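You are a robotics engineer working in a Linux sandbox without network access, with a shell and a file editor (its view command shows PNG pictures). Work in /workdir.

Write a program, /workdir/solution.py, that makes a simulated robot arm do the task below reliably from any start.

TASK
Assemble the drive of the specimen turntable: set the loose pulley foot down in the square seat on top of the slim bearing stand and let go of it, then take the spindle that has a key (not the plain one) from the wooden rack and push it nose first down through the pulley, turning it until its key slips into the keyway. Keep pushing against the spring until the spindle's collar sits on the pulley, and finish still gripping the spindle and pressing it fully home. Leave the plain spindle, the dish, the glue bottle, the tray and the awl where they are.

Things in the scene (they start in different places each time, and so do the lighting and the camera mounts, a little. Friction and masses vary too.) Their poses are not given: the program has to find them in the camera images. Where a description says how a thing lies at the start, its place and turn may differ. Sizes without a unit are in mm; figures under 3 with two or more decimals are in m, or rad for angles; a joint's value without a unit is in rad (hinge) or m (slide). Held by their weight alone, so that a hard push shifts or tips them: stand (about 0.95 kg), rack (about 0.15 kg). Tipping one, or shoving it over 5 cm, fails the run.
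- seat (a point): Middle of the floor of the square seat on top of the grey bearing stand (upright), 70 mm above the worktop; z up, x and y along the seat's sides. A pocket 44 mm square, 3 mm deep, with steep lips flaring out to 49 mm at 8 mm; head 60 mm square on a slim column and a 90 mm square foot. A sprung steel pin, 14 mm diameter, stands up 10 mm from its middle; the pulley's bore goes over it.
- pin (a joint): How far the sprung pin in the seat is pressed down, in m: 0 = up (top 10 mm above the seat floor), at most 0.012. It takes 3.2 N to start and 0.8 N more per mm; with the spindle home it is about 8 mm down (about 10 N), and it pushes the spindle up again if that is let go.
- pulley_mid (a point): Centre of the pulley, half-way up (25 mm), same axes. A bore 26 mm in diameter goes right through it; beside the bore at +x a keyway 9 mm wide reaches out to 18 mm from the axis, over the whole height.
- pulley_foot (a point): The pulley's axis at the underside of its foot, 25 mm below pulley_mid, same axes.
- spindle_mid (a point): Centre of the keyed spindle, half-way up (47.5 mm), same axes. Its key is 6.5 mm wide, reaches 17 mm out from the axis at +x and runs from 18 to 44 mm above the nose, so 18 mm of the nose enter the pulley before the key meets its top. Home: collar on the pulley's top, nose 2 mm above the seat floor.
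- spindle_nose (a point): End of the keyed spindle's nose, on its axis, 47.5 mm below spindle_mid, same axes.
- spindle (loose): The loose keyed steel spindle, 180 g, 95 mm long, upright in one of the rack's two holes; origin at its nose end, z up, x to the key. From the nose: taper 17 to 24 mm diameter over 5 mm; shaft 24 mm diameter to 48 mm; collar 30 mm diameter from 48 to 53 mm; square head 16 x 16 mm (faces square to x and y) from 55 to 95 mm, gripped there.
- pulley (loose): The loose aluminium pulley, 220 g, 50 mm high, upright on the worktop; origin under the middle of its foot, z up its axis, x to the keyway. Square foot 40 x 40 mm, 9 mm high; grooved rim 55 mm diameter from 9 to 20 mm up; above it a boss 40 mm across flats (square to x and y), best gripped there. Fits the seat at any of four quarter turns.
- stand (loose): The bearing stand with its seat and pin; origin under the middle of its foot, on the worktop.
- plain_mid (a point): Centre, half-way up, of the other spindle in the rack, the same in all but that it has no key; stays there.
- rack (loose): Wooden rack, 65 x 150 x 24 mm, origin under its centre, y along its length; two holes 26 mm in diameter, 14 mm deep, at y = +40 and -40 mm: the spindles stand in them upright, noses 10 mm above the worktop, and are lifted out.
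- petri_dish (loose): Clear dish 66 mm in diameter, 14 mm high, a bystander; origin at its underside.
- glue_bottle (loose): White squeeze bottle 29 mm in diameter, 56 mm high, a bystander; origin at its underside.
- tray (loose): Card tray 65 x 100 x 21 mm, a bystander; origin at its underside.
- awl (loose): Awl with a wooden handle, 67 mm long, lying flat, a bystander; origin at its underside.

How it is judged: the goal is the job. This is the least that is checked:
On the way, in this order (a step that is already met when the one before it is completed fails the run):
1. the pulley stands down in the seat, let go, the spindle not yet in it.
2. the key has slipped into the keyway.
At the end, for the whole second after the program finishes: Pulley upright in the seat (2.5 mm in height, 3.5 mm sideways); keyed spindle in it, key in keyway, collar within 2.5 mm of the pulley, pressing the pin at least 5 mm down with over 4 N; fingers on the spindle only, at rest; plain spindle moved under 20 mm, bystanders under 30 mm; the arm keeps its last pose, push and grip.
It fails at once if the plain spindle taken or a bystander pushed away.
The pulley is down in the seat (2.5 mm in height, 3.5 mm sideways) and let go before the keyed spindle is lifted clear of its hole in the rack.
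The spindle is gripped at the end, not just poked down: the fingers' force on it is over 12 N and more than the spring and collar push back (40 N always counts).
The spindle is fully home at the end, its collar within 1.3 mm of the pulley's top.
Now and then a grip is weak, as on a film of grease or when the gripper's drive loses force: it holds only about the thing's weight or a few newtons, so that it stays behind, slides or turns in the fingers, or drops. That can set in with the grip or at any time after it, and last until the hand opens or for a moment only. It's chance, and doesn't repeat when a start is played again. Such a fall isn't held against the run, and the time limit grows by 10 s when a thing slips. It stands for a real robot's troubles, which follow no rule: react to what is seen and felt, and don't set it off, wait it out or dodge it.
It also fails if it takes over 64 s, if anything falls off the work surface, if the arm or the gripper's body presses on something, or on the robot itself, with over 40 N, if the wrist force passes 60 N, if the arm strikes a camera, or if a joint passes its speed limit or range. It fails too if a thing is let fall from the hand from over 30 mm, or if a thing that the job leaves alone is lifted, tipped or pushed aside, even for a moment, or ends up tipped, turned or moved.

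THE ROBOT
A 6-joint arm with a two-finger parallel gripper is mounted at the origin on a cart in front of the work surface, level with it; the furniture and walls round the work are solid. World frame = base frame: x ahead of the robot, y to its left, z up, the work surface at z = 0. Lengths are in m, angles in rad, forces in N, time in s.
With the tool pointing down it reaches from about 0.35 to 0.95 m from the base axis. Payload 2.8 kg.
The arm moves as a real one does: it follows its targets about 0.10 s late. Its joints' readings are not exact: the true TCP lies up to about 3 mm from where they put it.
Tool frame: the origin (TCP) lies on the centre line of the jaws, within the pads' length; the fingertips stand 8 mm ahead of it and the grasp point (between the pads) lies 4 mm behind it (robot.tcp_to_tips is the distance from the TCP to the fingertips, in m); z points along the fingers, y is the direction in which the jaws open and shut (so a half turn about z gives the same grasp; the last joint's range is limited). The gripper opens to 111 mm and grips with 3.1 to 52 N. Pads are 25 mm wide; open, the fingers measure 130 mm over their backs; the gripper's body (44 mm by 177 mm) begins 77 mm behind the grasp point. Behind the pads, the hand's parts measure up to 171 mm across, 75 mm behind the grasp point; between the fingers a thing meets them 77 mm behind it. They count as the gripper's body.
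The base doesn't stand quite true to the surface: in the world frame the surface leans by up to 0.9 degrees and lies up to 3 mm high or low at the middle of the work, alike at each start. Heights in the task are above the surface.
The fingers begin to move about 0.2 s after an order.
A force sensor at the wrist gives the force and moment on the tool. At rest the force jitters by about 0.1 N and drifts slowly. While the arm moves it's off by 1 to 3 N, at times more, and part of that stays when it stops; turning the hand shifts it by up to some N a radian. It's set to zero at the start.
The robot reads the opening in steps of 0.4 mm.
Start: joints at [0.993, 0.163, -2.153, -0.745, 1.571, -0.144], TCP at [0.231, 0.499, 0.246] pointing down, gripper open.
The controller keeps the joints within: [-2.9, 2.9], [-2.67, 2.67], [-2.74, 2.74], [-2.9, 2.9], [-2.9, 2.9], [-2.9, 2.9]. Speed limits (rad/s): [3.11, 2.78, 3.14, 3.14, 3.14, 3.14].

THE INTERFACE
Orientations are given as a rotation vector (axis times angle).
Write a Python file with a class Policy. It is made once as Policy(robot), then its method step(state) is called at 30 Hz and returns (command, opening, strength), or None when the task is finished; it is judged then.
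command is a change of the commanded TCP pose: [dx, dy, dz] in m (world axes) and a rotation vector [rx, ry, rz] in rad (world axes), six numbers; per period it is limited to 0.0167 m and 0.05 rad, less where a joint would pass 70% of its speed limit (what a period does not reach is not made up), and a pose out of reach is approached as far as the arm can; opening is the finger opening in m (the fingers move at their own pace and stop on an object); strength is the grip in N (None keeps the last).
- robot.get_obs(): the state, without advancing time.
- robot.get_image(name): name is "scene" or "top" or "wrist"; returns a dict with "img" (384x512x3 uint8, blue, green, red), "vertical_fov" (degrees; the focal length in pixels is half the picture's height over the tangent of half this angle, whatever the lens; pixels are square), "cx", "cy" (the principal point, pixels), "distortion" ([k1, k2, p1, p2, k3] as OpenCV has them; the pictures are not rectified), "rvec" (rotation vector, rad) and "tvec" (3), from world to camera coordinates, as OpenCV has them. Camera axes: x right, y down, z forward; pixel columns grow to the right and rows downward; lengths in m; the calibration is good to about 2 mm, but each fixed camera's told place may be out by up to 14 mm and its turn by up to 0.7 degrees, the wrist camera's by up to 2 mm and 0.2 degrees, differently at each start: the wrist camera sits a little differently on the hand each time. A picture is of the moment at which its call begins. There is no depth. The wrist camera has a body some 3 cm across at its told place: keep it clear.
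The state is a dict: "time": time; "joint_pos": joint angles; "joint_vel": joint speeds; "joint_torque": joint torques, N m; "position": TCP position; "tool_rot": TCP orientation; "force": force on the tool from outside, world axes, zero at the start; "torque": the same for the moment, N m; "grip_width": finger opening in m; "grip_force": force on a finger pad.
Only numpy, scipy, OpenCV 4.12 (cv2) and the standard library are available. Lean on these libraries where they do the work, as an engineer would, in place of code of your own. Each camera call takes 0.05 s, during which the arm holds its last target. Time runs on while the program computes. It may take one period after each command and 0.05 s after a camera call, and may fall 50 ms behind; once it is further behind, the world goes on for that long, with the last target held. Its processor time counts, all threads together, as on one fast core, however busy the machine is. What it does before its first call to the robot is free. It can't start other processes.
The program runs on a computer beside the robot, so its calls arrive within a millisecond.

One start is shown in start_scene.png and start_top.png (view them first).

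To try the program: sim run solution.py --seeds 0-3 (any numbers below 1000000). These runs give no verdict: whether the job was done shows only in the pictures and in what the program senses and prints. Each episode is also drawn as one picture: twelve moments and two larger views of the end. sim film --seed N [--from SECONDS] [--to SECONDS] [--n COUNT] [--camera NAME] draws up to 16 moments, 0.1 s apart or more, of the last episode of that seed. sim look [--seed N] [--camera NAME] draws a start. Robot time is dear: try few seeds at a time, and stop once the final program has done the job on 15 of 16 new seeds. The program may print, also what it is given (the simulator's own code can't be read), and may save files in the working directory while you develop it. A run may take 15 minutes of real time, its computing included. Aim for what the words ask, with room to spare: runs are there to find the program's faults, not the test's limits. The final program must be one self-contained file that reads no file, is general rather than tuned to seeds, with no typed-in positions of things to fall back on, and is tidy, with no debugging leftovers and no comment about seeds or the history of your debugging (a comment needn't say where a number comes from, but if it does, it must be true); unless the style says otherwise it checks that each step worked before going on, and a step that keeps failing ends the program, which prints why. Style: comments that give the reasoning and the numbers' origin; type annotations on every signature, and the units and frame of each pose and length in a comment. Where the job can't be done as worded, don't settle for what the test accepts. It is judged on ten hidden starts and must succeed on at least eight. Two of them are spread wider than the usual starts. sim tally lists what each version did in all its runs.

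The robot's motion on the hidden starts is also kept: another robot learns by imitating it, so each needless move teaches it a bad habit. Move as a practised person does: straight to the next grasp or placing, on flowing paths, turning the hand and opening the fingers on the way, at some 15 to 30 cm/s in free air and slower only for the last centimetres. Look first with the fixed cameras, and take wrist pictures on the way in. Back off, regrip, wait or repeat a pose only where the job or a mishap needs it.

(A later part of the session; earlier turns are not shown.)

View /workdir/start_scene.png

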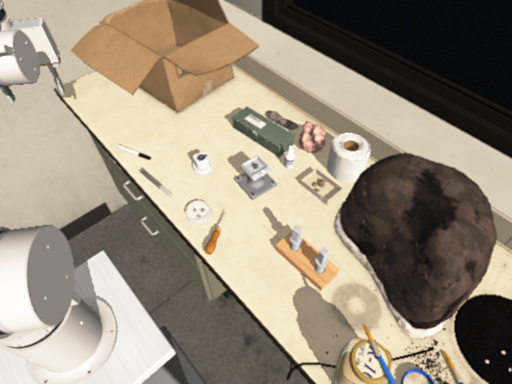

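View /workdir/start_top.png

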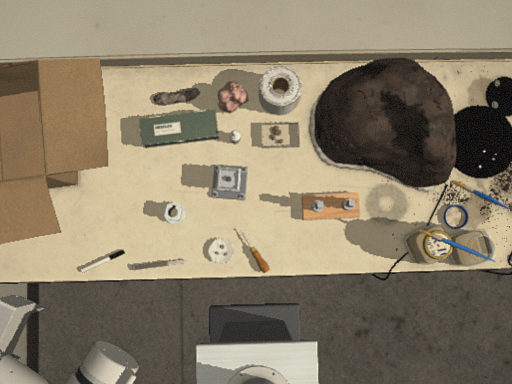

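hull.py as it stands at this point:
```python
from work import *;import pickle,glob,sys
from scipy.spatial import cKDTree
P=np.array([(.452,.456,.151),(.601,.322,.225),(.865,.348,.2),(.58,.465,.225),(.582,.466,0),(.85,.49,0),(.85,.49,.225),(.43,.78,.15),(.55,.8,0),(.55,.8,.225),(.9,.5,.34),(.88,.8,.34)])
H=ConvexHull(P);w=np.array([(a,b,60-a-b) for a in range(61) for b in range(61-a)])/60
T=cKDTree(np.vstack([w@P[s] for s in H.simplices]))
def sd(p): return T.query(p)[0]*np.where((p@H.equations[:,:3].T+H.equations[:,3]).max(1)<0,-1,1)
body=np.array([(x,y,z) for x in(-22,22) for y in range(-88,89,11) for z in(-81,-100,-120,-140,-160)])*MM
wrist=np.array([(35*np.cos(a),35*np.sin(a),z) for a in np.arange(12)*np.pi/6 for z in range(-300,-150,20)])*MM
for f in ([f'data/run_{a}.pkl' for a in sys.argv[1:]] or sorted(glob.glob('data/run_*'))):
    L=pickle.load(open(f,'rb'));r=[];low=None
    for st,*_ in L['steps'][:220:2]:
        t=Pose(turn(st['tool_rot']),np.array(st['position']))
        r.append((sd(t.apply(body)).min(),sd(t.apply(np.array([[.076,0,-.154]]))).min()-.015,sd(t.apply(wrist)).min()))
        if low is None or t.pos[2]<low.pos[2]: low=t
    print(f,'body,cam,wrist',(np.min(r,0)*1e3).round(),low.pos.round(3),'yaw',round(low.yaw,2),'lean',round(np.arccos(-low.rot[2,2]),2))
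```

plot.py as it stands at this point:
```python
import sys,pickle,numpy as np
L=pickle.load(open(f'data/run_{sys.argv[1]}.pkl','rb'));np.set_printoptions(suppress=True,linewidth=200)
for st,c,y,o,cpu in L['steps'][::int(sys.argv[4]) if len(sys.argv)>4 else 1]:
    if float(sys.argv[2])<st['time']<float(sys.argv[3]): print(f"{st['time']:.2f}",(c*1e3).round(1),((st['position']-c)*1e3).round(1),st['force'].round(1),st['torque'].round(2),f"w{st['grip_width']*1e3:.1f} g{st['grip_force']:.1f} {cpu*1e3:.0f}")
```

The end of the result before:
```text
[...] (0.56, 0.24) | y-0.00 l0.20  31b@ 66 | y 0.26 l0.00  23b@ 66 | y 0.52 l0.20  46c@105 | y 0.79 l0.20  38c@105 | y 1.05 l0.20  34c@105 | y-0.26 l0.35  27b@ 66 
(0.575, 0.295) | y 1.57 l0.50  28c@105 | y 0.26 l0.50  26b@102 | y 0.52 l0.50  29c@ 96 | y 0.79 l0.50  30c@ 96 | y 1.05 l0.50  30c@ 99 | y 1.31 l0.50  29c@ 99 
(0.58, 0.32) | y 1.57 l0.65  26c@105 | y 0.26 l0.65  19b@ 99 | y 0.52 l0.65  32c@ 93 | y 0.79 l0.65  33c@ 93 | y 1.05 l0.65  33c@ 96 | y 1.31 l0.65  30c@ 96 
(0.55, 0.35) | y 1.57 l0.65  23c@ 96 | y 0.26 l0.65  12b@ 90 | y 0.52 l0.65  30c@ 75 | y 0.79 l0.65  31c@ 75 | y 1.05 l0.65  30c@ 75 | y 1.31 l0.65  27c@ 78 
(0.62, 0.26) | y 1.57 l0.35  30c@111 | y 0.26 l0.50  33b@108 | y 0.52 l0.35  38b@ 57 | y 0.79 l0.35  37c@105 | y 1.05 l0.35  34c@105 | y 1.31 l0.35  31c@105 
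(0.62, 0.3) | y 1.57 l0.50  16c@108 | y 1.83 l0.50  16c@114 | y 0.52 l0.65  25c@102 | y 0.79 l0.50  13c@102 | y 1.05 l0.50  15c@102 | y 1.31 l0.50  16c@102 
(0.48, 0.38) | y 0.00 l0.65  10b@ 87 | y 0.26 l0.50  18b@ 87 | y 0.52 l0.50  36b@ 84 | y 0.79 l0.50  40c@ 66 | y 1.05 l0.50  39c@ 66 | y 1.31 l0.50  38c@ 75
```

```bash
cd /workdir && sim run dev.py --seeds 105,110 > o1.txt; grep -v "drawn" o1.txt
```

```text
seed 105: ran (20.69 s, 0.12 s of it while the program computed)
  peaks (forces smoothed over 0.04 s; joint_speed as a share of its limit): {'wrist_N': 23.98, 'joint_speed': 0.45}
  printed:
    Gripping again: the spindle is not home in a firm grip
    log ee2c
    0.00 votes [2.89 1.83 1.46] [0.63 0.46 0.36]
    1.06 track PULLEY 2 [541.5 318.5  -0. ] r[ 0.  0. 14.] 0.95 0.76
    1.14 choice 0.25 0.50 1.07
    1.48 track PULLEY 3 [541.9 317.1   0. ] r[ 0.   0.  14.4] 1.00 0.81
    1.89 track PULLEY 4 [542.3 315.6  -3. ] r[ 0.   0.  15.1] 1.00 0.82
    2.31 track PULLEY 5 [541.5 315.9  -3.3] r[ 0.   0.  15.2] 1.00 0.79
    2.69 keyway [-1.56 -1.46  5.78 -1.42]
    3.19 grip PULLEY 6 [541.9 314.   -2.4] r[  -0.    -0.  -165.1] 1 0.81
    3.54 hold PULLEY 7 [544.2 315.    7.7] r[   0.6    0.2 -164.8] 0.81 0.79
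    3.99 hold PULLEY 8 [520.7 286.1  57.8] r[-4.000e-01 -1.000e-01 -1.664e+02] 0.81 0.85
    4.31 hold PULLEY 9 [507.6 208.2  92.5] r[   0.2   -0.  -171.7] 0.81 0.85
    4.39 track STAND 9 [509.2  92.7  -2.4] r[0.  0.  0.4] 0.56 0.86
    4.59 hold PULLEY 10 [509.7 134.2  97.4] r[   0.6   -0.  -177. ] 0.81 0.84
    5.91 seat [ 0.0005 -0.     -0.0005] [-1.38 -0.56  8.34]
    6.47 track PULLEY 11 [510.1  92.7  67.1] r[  0.    0.  179.9] 1.00 0.83
    6.47 seated [ 0.9  0.  69.5] r[  0.    0.  179.5]
    6.99 key [[0. 0. 0. 0.] [0. 0. 0. 0.]]
    7.38 track RACK 13 [ 429.  -185.    -2.4] r[0.  0.  6.9] 0.87 0.89
    7.46 track SPINDLE 13 [ 425.4 -145.3    7.6] r[ 0.   0.  37.3] 1.00 0.80
    7.53 track SPINDLE 13 [ 434.4 -224.2    7.6] r[ 0.   0.  80.9] 0.51 0.69
    7.53 key [[-1.   -1.62  0.   -0.44] [ 0.    0.    0.    0.  ]]
    7.76 track RACK 14 [ 428.4 -184.9   -2.4] r[0.  0.  6.9] 0.98 0.89
    7.84 track SPINDLE 14 [ 425.  -145.8    7.6] r[ 0.   0.  33.3] 1.00 0.70
    7.91 track SPINDLE 14 [ 434.3 -224.7    7.6] r[0.  0.  7.2] 1.00 0.73
    7.94 key [[-1.89 -1.62  0.   -1.3 ] [ 2.44 -2.27 -0.59  0.  ]]
    9.14 track SPINDLE 15 [ 432.2 -223.8    7.6] r[0.  0.  8.7] 1.00 0.83
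    9.99 grip SPINDLE 16 [ 432.7 -223.8    7.6] r[0.  0.  9.5] 1 0.77
    10.34 hold SPINDLE 17 [ 431.3 -223.2   14. ] r[0.1 0.2 8.7] 0.78 0.73
    11.39 hold SPINDLE 18 [ 437.6 -200.1  137.9] r[-0.2 -0.1 24.2] 0.78 0.39
    11.39 slide True [0.009 0.   ] 0.76
    12.57 hold SPINDLE 19 [471.6 -53.9 130.2] r[  0.    0.2 104. ] 0.76 0.74
    12.66 track PULLEY 19 [508.   94.4  67.1] r[  -0.   -0. -180.] 1.00 0.86
    13.46 hold SPINDLE 20 [498.4  50.8 137.8] r[ -0.4   0.2 159.9] 0.76 0.74
    13.54 track PULLEY 20 [510.4  95.4  67.1] r[  0.    0.  176.8] 1.00 0.76
    13.97 hold SPINDLE 21 [508.7  89.2 139. ] r[ -0.3   0.  175.8] 0.76 0.70
    14.06 track PULLEY 21 [510.9  95.6  67.1] r[  -0.    -0.  -179.2] 0.84 0.81
    17.02 onpin 0.82 [511.6  94.5  77.1] r[  -0.    -0.  -178.2]
    17.57 grip SPINDLE 23 [510.9  94.3  77.1] r[  -0.    -0.  -178.6] 1 0.78
    19.39 home -0.05 22.49 20
seed 110: ran (18.67 s, 0.17 s of it while the program computed)
  peaks (forces smoothed over 0.04 s; joint_speed as a share of its limit): {'wrist_N': 17.42, 'joint_speed': 0.49}
  printed:
    log afdb
    0.00 votes [3.06 1.48 1.44] [0.64 0.39 0.36]
    1.13 track PULLEY 2 [565.  306.5   0. ] r[ 0.   0.  11.2] 0.96 0.74
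    1.22 choice 0.19 0.65 1.34
    1.55 track PULLEY 3 [564.8 306.2   0. ] r[ 0.   0.  11.2] 1.00 0.77
    1.97 track PULLEY 4 [ 5.650e+02  3.053e+02 -3.000e-01] r[ 0.   0.  11.3] 1.00 0.80
    2.38 track PULLEY 5 [565.4 305.1  -1.6] r[ 0.   0.  10.1] 1.00 0.76
    2.77 keyway [-0.89 -1.36  6.04 -0.87]
    3.27 grip PULLEY 6 [565.7 305.1  -1.8] r[  -0.    -0.  -169.5] 1 0.82
    3.62 hold PULLEY 7 [566.6 305.5   5.3] r[-1.000e-01 -0.000e+00 -1.699e+02] 0.82 0.80
    4.10 hold PULLEY 8 [544.2 275.3  61.2] r[  -0.6   -0.3 -171.1] 0.82 0.84
    4.42 hold PULLEY 9 [560.6 201.4  91.4] r[-1.000e-01 -2.000e-01 -1.745e+02] 0.82 0.84
    4.50 track STAND 9 [615.8  83.8  -1.8] r[0.  0.  0.2] 0.93 0.78
    4.73 hold PULLEY 10 [591.6 127.3  92. ] r[  -0.5   -0.2 -178.1] 0.82 0.76
    6.08 seat [ 0.0005  0.0001 -0.0011] [-1.87 -0.15  7.03]
    6.65 track PULLEY 11 [616.6  83.8  67.1] r[  -0.    -0.  -178.2] 0.99 0.83
    6.65 seated [ 0.7  0.  68.9] r[  -0.    -0.  -178.4]
    7.17 key [[0. 0. 0. 0.] [0. 0. 0. 0.]]
    7.52 track RACK 13 [ 478.7 -147.5   -1.8] r[  0.    0.  173.4] 0.55 0.92
    7.60 track SPINDLE 13 [ 474.9 -187.4    8.2] r[  -0.   -0. -110.] 0.75 0.80
    7.67 key [[-1.04  0.   -1.66 -1.  ] [ 0.    0.    0.    0.  ]]
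    7.87 track RACK 14 [ 478.2 -147.9   -1.8] r[  0.    0.  173.4] 0.97 0.92
    7.95 track SPINDLE 14 [ 474.6 -187.3    7.9] r[  0.    0.  161.8] 1.00 0.79
    8.02 track SPINDLE 14 [ 483.8 -108.5    7.9] r[  -0.    -0.  -172.5] 1.00 0.84
    8.05 key [[-1.04  0.   -2.82 -1.52] [ 0.   -0.3   0.66  0.  ]]
    9.18 track RACK 15 [ 478.3 -146.9   -2.1] r[  0.    0.  173.3] 1.00 0.90
    9.27 track SPINDLE 15 [ 474.5 -186.6    8.4] r[  0.   0. 164.] 1.00 0.78
    9.33 track SPINDLE 15 [ 483.8 -107.7    8.4] r[  -0.    -0.  -174.5] 1.00 0.81
    9.37 key [[-1.04  0.   -2.82 -1.52] [-0.24 -1.23  1.15  0.  ]]
    9.73 track SPINDLE 16 [ 483.9 -107.8    8.4] r[0.  0.  5.6] 1.00 0.84
    10.55 grip SPINDLE 17 [ 483.6 -108.1    8.4] r[0.  0.  1.5] 1 0.78
    10.90 hold SPINDLE 18 [ 484.2 -107.7   18.8] r[-0.1 -0.2  5.7] 0.83 0.82
    11.95 hold SPINDLE 19 [493.8 -90.6 141.7] r[-0.3 -0.5 21.3] 0.83 0.82
    13.17 hold SPINDLE 20 [556.2  -3.5 141.7] r[ -0.6  -0.2 102.8] 0.83 0.64
    13.17 slide True [0.0015 0.    ] 0.76
    13.25 track PULLEY 20 [616.   84.1  67.1] r[  -0.    -0.  -179.1] 1.00 0.79
    14.08 hold SPINDLE 21 [599.6  61.3 140.9] r[ -0.5  -0.  160.8] 0.76 0.83
    14.17 track PULLEY 21 [617.   83.6  67.1] r[  -0.   -0. -180.] 0.99 0.77
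    17.37 home -0.42 19.46 10
2 run
```

```bash
cd /workdir && python hull.py ee2c afdb; python plot.py ee2c 10 20.7 3; grep drawn o1.txt
```

```text
data/run_ee2c.pkl body,cam,wrist [27. 35. 76.] [0.541 0.316 0.036] yaw 0.26 lean 0.5
data/run_afdb.pkl body,cam,wrist [29. 46. 82.] [0.565 0.305 0.039] yaw 0.18 lean 0.65
10.07 [ 434.4 -223.5   80.4] [ 0.8  0.3 -0.6] [ 0.7 -0.6 -0.1] [ 0.02 -0.11  0.01] w15.9 g47.6 0
10.18 [ 434.4 -223.5   85.2] [ 0.7  0.2 -5.2] [-0.5 -0.4 -3.1] [0.03 0.09 0.02] w15.9 g47.6 0
10.28 [ 434.4 -223.5   91.1] [ 0.1  0.6 -8.9] [-0.1 -0.4 -2.6] [0.03 0.02 0.01] w15.9 g47.6 0
10.43 [ 434.4 -223.5  109.5] [ -0.4   0.7 -16.2] [ 0.  -0.2 -1.9] [ 0.   -0.    0.01] w15.9 g47.6 2
10.53 [ 434.4 -223.5  128.7] [ -2.8   2.5 -26.4] [ 0.1 -0.6 -2.5] [0.03 0.01 0.  ] w15.9 g21.5 0
10.62 [ 434.4 -223.5  151.4] [ -4.7   3.9 -32.2] [-0.8 -0.8 -2.9] [0.04 0.03 0.02] w15.9 g21.2 1
10.72 [ 434.6 -222.9  174.3] [ -4.    2.7 -31.9] [-0.5  0.1 -2.1] [ 0.01 -0.   -0.  ] w15.9 g21.2 0
10.82 [ 435.1 -220.7  193.8] [ -3.9  -0.  -26.8] [ 0.7 -1.1 -2.4] [-0.01  0.    0.01] w15.9 g21.2 0
10.93 [ 435.9 -217.   205.9] [ -4.4  -3.9 -16.8] [-0.2 -0.9 -1.5] [0.02 0.   0.01] w15.9 g21.2 0
11.03 [ 437.1 -211.8  208.1] [-5.3 -8.  -3.3] [-0.1 -0.8 -1. ] [-0.01  0.03  0.02] w15.9 g21.2 0
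11.12 [ 438.6 -205.3  208.1] [ -5.7 -10.3   2.2] [-0.5  0.1 -1.9] [0.04 0.06 0.01] w15.9 g21.2 1
11.22 [ 440.4 -197.7  208.2] [ -5.3 -12.5   1.9] [-0.2 -0.2 -2.2] [0.02 0.04 0.  ] w15.9 g21.2 0
11.32 [ 442.4 -188.9  208.2] [ -4.3 -14.9   1.9] [ 0.2 -0.2 -2.2] [0.01 0.02 0.01] w15.9 g21.2 1
11.47 [ 445.5 -175.7  208.2] [ -3.9 -15.3   1.6] [-0.3  0.3 -1.9] [0.08 0.01 0.  ] w15.9 g21.2 2
11.57 [ 448.  -164.7  208.4] [ -4.6 -18.    1.5] [ 0.2 -0.4 -1.8] [-0.01  0.02 -0.  ] w15.9 g21.2 0
11.68 [ 450.7 -152.9  208.5] [ -4.8 -19.    1.3] [ 0.5 -0.8 -2. ] [ 0.01  0.01 -0.  ] w15.9 g21.2 0
11.78 [ 453.6 -140.5  208.8] [ -4.9 -19.9   1.3] [ 0.8  0.1 -1.9] [0.02 0.02 0.  ] w15.9 g21.2 1
11.88 [ 456.6 -127.5  209.1] [ -4.8 -20.7   1.3] [ 0.9 -0.4 -2. ] [ 0.02  0.01 -0.01] w15.9 g21.2 0
11.97 [ 459.7 -114.   209.5] [ -4.7 -21.5   1.5] [ 0.9 -0.4 -2.3] [ 0.    0.01 -0.01] w15.9 g21.2 0
12.07 [ 462.9 -100.2  209.9] [ -4.4 -22.1   1.7] [ 0.5  0.4 -2.6] [ 0.01  0.02 -0.  ] w15.9 g21.2 0
12.18 [466.1 -86.1 210.4] [ -4.4 -22.5   1.6] [ 0.5  0.4 -2.4] [ 0.01  0.01 -0.  ] w15.9 g21.2 0
12.28 [469.4 -71.9 210.9] [ -5.1 -22.5   0.9] [-0.6 -0.6 -1.4] [ 0.02  0.01 -0.  ] w15.9 g21.2 0
12.38 [472.7 -57.6 211.4] [ -6.2 -22.2  -0.2] [ 0.8 -0.5 -2.3] [ 0.01  0.01 -0.  ] w15.9 g21.2 1
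12.47 [475.9 -43.4 212. ] [ -7.8 -21.8  -1.4] [ 0.3  0.1 -2.3] [ 0.01  0.   -0.02] w15.9 g21.2 1
12.57 [479.1 -29.7 212.5] [ -8.2 -21.2  -1.1] [-0.2 -0.6 -2.1] [ 0.01  0.03 -0.  ] w15.9 g21.2 30
12.72 [482.3 -15.9 213.1] [ -7.2 -19.6   0.6] [-0.4 -0.4 -2. ] [-0.06  0.03 -0.01] w15.9 g21.2 0
12.82 [485.3  -2.4 213.7] [ -7.1 -21.7   1.7] [-0.2 -0.9 -1.5] [-0.    0.02 -0.02] w15.9 g21.2 1
12.93 [488.1  10.6 214.3] [ -6.7 -21.3   1.9] [ 0.8 -0.5 -1.3] [0.02 0.01 0.  ] w15.9 g21.2 0
13.03 [490.8  23.1 214.9] [ -6.5 -20.6   1.8] [-0.1 -0.4 -2.1] [ 0.02  0.   -0.01] w15.9 g21.2 1
13.12 [493.3  35.  215.4] [ -6.1 -19.9   1.7] [-0.1 -0.5 -2.2] [ 0.02  0.01 -0.01] w15.9 g21.2 0
13.22 [495.6  46.1 215.9] [ -5.8 -19.1   1.8] [ 0.  -0.2 -2. ] [ 0.02  0.   -0.  ] w15.9 g21.2 0
13.32 [497.7  56.3 216.4] [ -5.4 -18.1   1.8] [ 0.6 -0.6 -2.8] [ 0.03  0.01 -0.01] w15.9 g21.2 0
13.43 [500.   67.7 217. ] [ -5.4 -19.2   1.8] [-0.2 -0.1 -1.8] [0.01 0.   0.01] w15.9 g21.2 0
13.57 [502.   77.4 217.4] [ -4.5 -15.2   1.9] [-0.2  0.2 -1.4] [ 0.    0.02 -0.01] w15.9 g21.2 1
13.68 [503.7  83.9 217.7] [ -4.5 -14.    2.1] [ 0.2 -0.1 -1.5] [ 0.02  0.01 -0.01] w15.9 g21.2 0
13.78 [505.4  89.1 218. ] [ -4.3 -12.3   2.3] [ 0.5  0.4 -2.1] [0.02 0.02 0.  ] w15.9 g21.2 1
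13.88 [506.7  92.9 218.2] [-3.4 -9.6  2.4] [-0.2 -0.1 -2. ] [0.02 0.02 0.  ] w15.9 g21.2 0
13.97 [507.6  95.3 218.3] [-2.  -6.1  1.9] [ 0.1 -0.  -2.1] [ 0.02 -0.01  0.01] w15.9 g21.2 35
14.12 [507.7  95.3 218.3] [-0.6 -1.1  0.5] [-0.1 -0.2 -2.3] [ 0.03 -0.   -0.  ] w15.9 g21.2 0
14.22 [508.   95.3 217.8] [-0.5 -0.3  0.9] [-0.4  0.1 -2. ] [ 0.01 -0.    0.  ] w15.9 g21.2 0
14.32 [508.1  95.3 215. ] [-0.3 -0.1  3.7] [ 0.1 -0.4 -1.7] [ 0.01 -0.02  0.  ] w15.9 g21.2 0
14.43 [508.1  95.3 212. ] [-0.6  0.   4.2] [-0.6  0.  -2.8] [-0.    0.09  0.01] w15.9 g21.2 0
14.53 [508.1  95.3 209. ] [1.7 0.2 5.7] [-0.2 -0.1 -2. ] [ 0.01 -0.    0.  ] w15.9 g21.2 0
14.62 [508.1  95.3 206. ] [2.6 0.3 6. ] [ 0.1 -0.1 -1.8] [ 0.01 -0.03  0.02] w15.9 g21.2 0
14.72 [508.1  95.3 203. ] [1.5 0.3 5. ] [-0.4  0.2 -1.9] [0.   0.02 0.  ] w15.9 g21.2 0
14.82 [508.1  95.3 200. ] [0.9 0.3 4.6] [ 0.1 -0.2 -2. ] [-0.    0.01  0.01] w15.9 g21.2 1
14.93 [508.1  95.3 197. ] [0.7 0.4 4.5] [-0.2 -0.  -1.7] [0.01 0.   0.  ] w15.9 g21.2 0
15.03 [508.1  95.3 194.1] [0.5 0.4 4.4] [ 0.1  0.1 -1.8] [-0.    0.01  0.01] w15.9 g21.2 1
15.12 [508.1  95.3 191.1] [0.4 0.4 4.3] [-0.1  0.1 -1.9] [0.02 0.   0.  ] w15.9 g21.2 0
15.22 [508.1  95.3 188.1] [0.3 0.4 4.2] [-0.   0.2 -1.8] [ 0.03 -0.02  0.01] w15.9 g21.2 0
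15.32 [508.1  95.3 185.3] [0.3 0.4 4.1] [-0.1 -0.  -1.7] [ 0.02 -0.02 -0.  ] w15.9 g21.2 0
15.43 [508.1  95.3 182.4] [0.3 0.4 4.1] [-0.   0.2 -1.8] [ 0.03 -0.01  0.  ] w15.9 g21.2 0
15.53 [508.1  95.3 179.4] [0.3 0.4 4.2] [-0.  -0.1 -1.9] [ 0.03 -0.02 -0.01] w15.9 g21.2 0
15.62 [508.1  95.3 176.4] [0.3 0.4 4.2] [ 0.2  0.1 -1.9] [ 0.02 -0.01  0.  ] w15.9 g21.2 0
15.72 [508.1  95.3 173.4] [0.3 0.4 4.2] [-0.2 -0.1 -2. ] [ 0.01 -0.01 -0.  ] w15.9 g21.2 0
15.82 [508.1  95.3 170.5] [0.2 0.4 4.1] [-0.2 -0.3 -1.7] [ 0.03 -0.02  0.01] w15.9 g21.2 0
15.93 [508.1  95.3 167.5] [0.2 0.4 4.1] [ 0.1  0.  -2. ] [ 0.03 -0.02  0.02] w15.9 g21.2 0
16.02 [508.1  95.3 164.6] [0.3 0.4 4.2] [ 0.3 -0.  -1.9] [ 0.02 -0.02 -0.  ] w15.9 g21.2 1
16.12 [508.1  95.3 161.6] [0.2 0.4 4.2] [ 0. -0. -2.] [ 0.02 -0.02 -0.  ] w15.9 g21.2 0
16.23 [508.1  95.3 158.6] [0.3 0.4 4.2] [-0.2  0.  -1.7] [ 0.04 -0.03  0.01] w15.9 g21.2 0
16.32 [508.1  95.3 160.1] [0.5 0.4 0. ] [-1.   0.3  1.9] [0.   0.25 0.  ] w15.9 g21.2 0
16.43 [508.1  95.3 160.1] [ 0.5  0.4 -1.7] [-0.   0.2  2.9] [-0.01  0.02 -0.  ] w15.9 g21.2 0
16.52 [508.1  95.3 160.1] [ 0.4  0.4 -1.7] [-0.3  0.2  2.1] [-0.01  0.02 -0.  ] w15.9 g21.2 0
16.62 [508.1  95.3 159.2] [-0.1  0.3 -1. ] [-0.2  0.1 -0.2] [-0.01 -0.    0.  ] w23.4 g0.0 0
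16.73 [508.1  95.4 155.6] [-0.   0.3  3.2] [-0.   0.2  0. ] [ 0.   -0.01  0.01] w35.2 g0.0 0
16.82 [508.   95.5 151.2] [0.4 0.2 7.8] [-0.   0.1  0.3] [0.   0.01 0.  ] w41.2 g0.0 0
16.93 [508.   95.5 148.3] [1.4 0.3 8.3] [-0.1 -0.   0.4] [-0.   -0.01  0.01] w42.0 g0.0 0
17.02 [508.   95.5 148.1] [0.2 0.8 2.5] [-0.2  0.3 -0. ] [0.01 0.01 0.  ] w42.0 g0.0 41
17.18 [508.   95.5 148.1] [-0.3  0.9 -0.5] [ 0.2 -0.   0.3] [ 0.   -0.01  0.  ] w42.0 g0.0 0
17.27 [508.   95.5 148.1] [-0.2  0.9 -0.3] [-0. -0. -0.] [-0. -0.  0.] w42.0 g0.0 0
17.38 [508.   95.5 148.1] [-0.1  0.7 -0.3] [-0.  -0.1  0. ] [-0.   -0.01  0.  ] w34.4 g0.0 0
17.48 [508.   95.5 148.1] [-0.1  0.7 -0.2] [-0.3 -0.   0.1] [ 0.   -0.01  0.01] w22.7 g0.0 0
17.57 [508.   95.5 147.7] [-0.   0.7  0.2] [-0.4  0.1  0.5] [ 0.03  0.09 -0.  ] w15.9 g48.0 38
17.73 [508.   95.5 146.5] [0.1 0.6 1.5] [-0.4  0.1 -1.8] [0.01 0.06 0.  ] w15.9 g48.0 0
17.82 [508.   95.5 145.3] [0.5 0.6 3.3] [-0.1 -0.2 -1.9] [ 0.02  0.   -0.  ] w15.9 g48.0 1
17.93 [508.   95.5 144.1] [0.6 0.6 4.1] [ 0.2  0.1 -1.9] [0.   0.01 0.  ] w15.9 g48.0 0
18.02 [508.   95.5 143. ] [0.8 0.6 3.7] [-0.9  0.1  2. ] [-0.01  0.23  0.  ] w15.9 g48.0 0
18.12 [508.   95.5 142. ] [0.8 0.6 2.9] [-0.3  0.   3.4] [ 0.03  0.05 -0.01] w15.9 g48.0 1
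18.23 [508.   95.5 141.1] [0.8 0.5 2.4] [-0.2  0.4  4.6] [ 0.14 -0.04  0.01] w15.9 g48.0 0
18.32 [508.   95.5 140.3] [0.8 0.5 2.2] [0.1 0.4 5.5] [ 0.15 -0.09  0.  ] w15.9 g48.0 0
18.43 [508.   95.5 139.5] [0.8 0.5 2.2] [-0.1  0.3  6. ] [ 0.15 -0.02  0.01] w15.9 g48.0 0
18.52 [508.   95.5 138.8] [0.8 0.5 2.2] [-0.4  0.4  6.6] [0.15 0.08 0.01] w15.9 g48.0 0
18.62 [508.   95.5 138.2] [0.9 0.5 2.2] [-0.4  0.6  7.1] [0.14 0.17 0.  ] w15.9 g48.0 0
18.73 [507.7  95.6 137.8] [1.4 0.5 2.2] [-3.4  1.  14.1] [ 0.16  0.93 -0.  ] w15.9 g48.0 0
18.82 [507.1  95.7 137.5] [2.3 0.4 2.4] [-4.   0.5 16.5] [ 0.05  1.05 -0.  ] w15.9 g48.0 0
18.93 [506.9  95.7 137.2] [2.2 0.3 2.7] [-1.2  0.4 15.2] [0.04 0.41 0.03] w15.9 g48.0 0
19.02 [506.9  95.7 136.8] [2.1 0.3 3.1] [-0.7  0.5 14. ] [0.08 0.27 0.02] w15.9 g48.0 0
19.12 [506.8  95.8 136.6] [2.4 0.3 3.3] [-2.8  0.9 18.4] [ 0.11  0.8  -0.  ] w15.9 g48.0 0
19.23 [505.7  95.9 136.6] [3.7 0.2 3.2] [-5.3  0.6 24.2] [ 0.04  1.4  -0.01] w15.9 g48.0 0
19.32 [505.4  96.  136.6] [3.7 0.1 3.3] [-0.3  0.5 23.1] [0.04 0.33 0.03] w15.9 g48.0 0
seed 105 drawn, picture: /workdir/pics/film_43_105.png
seed 110 drawn, picture: /workdir/pics/film_43_110.png
```

View /workdir/pics/film_43_110.png

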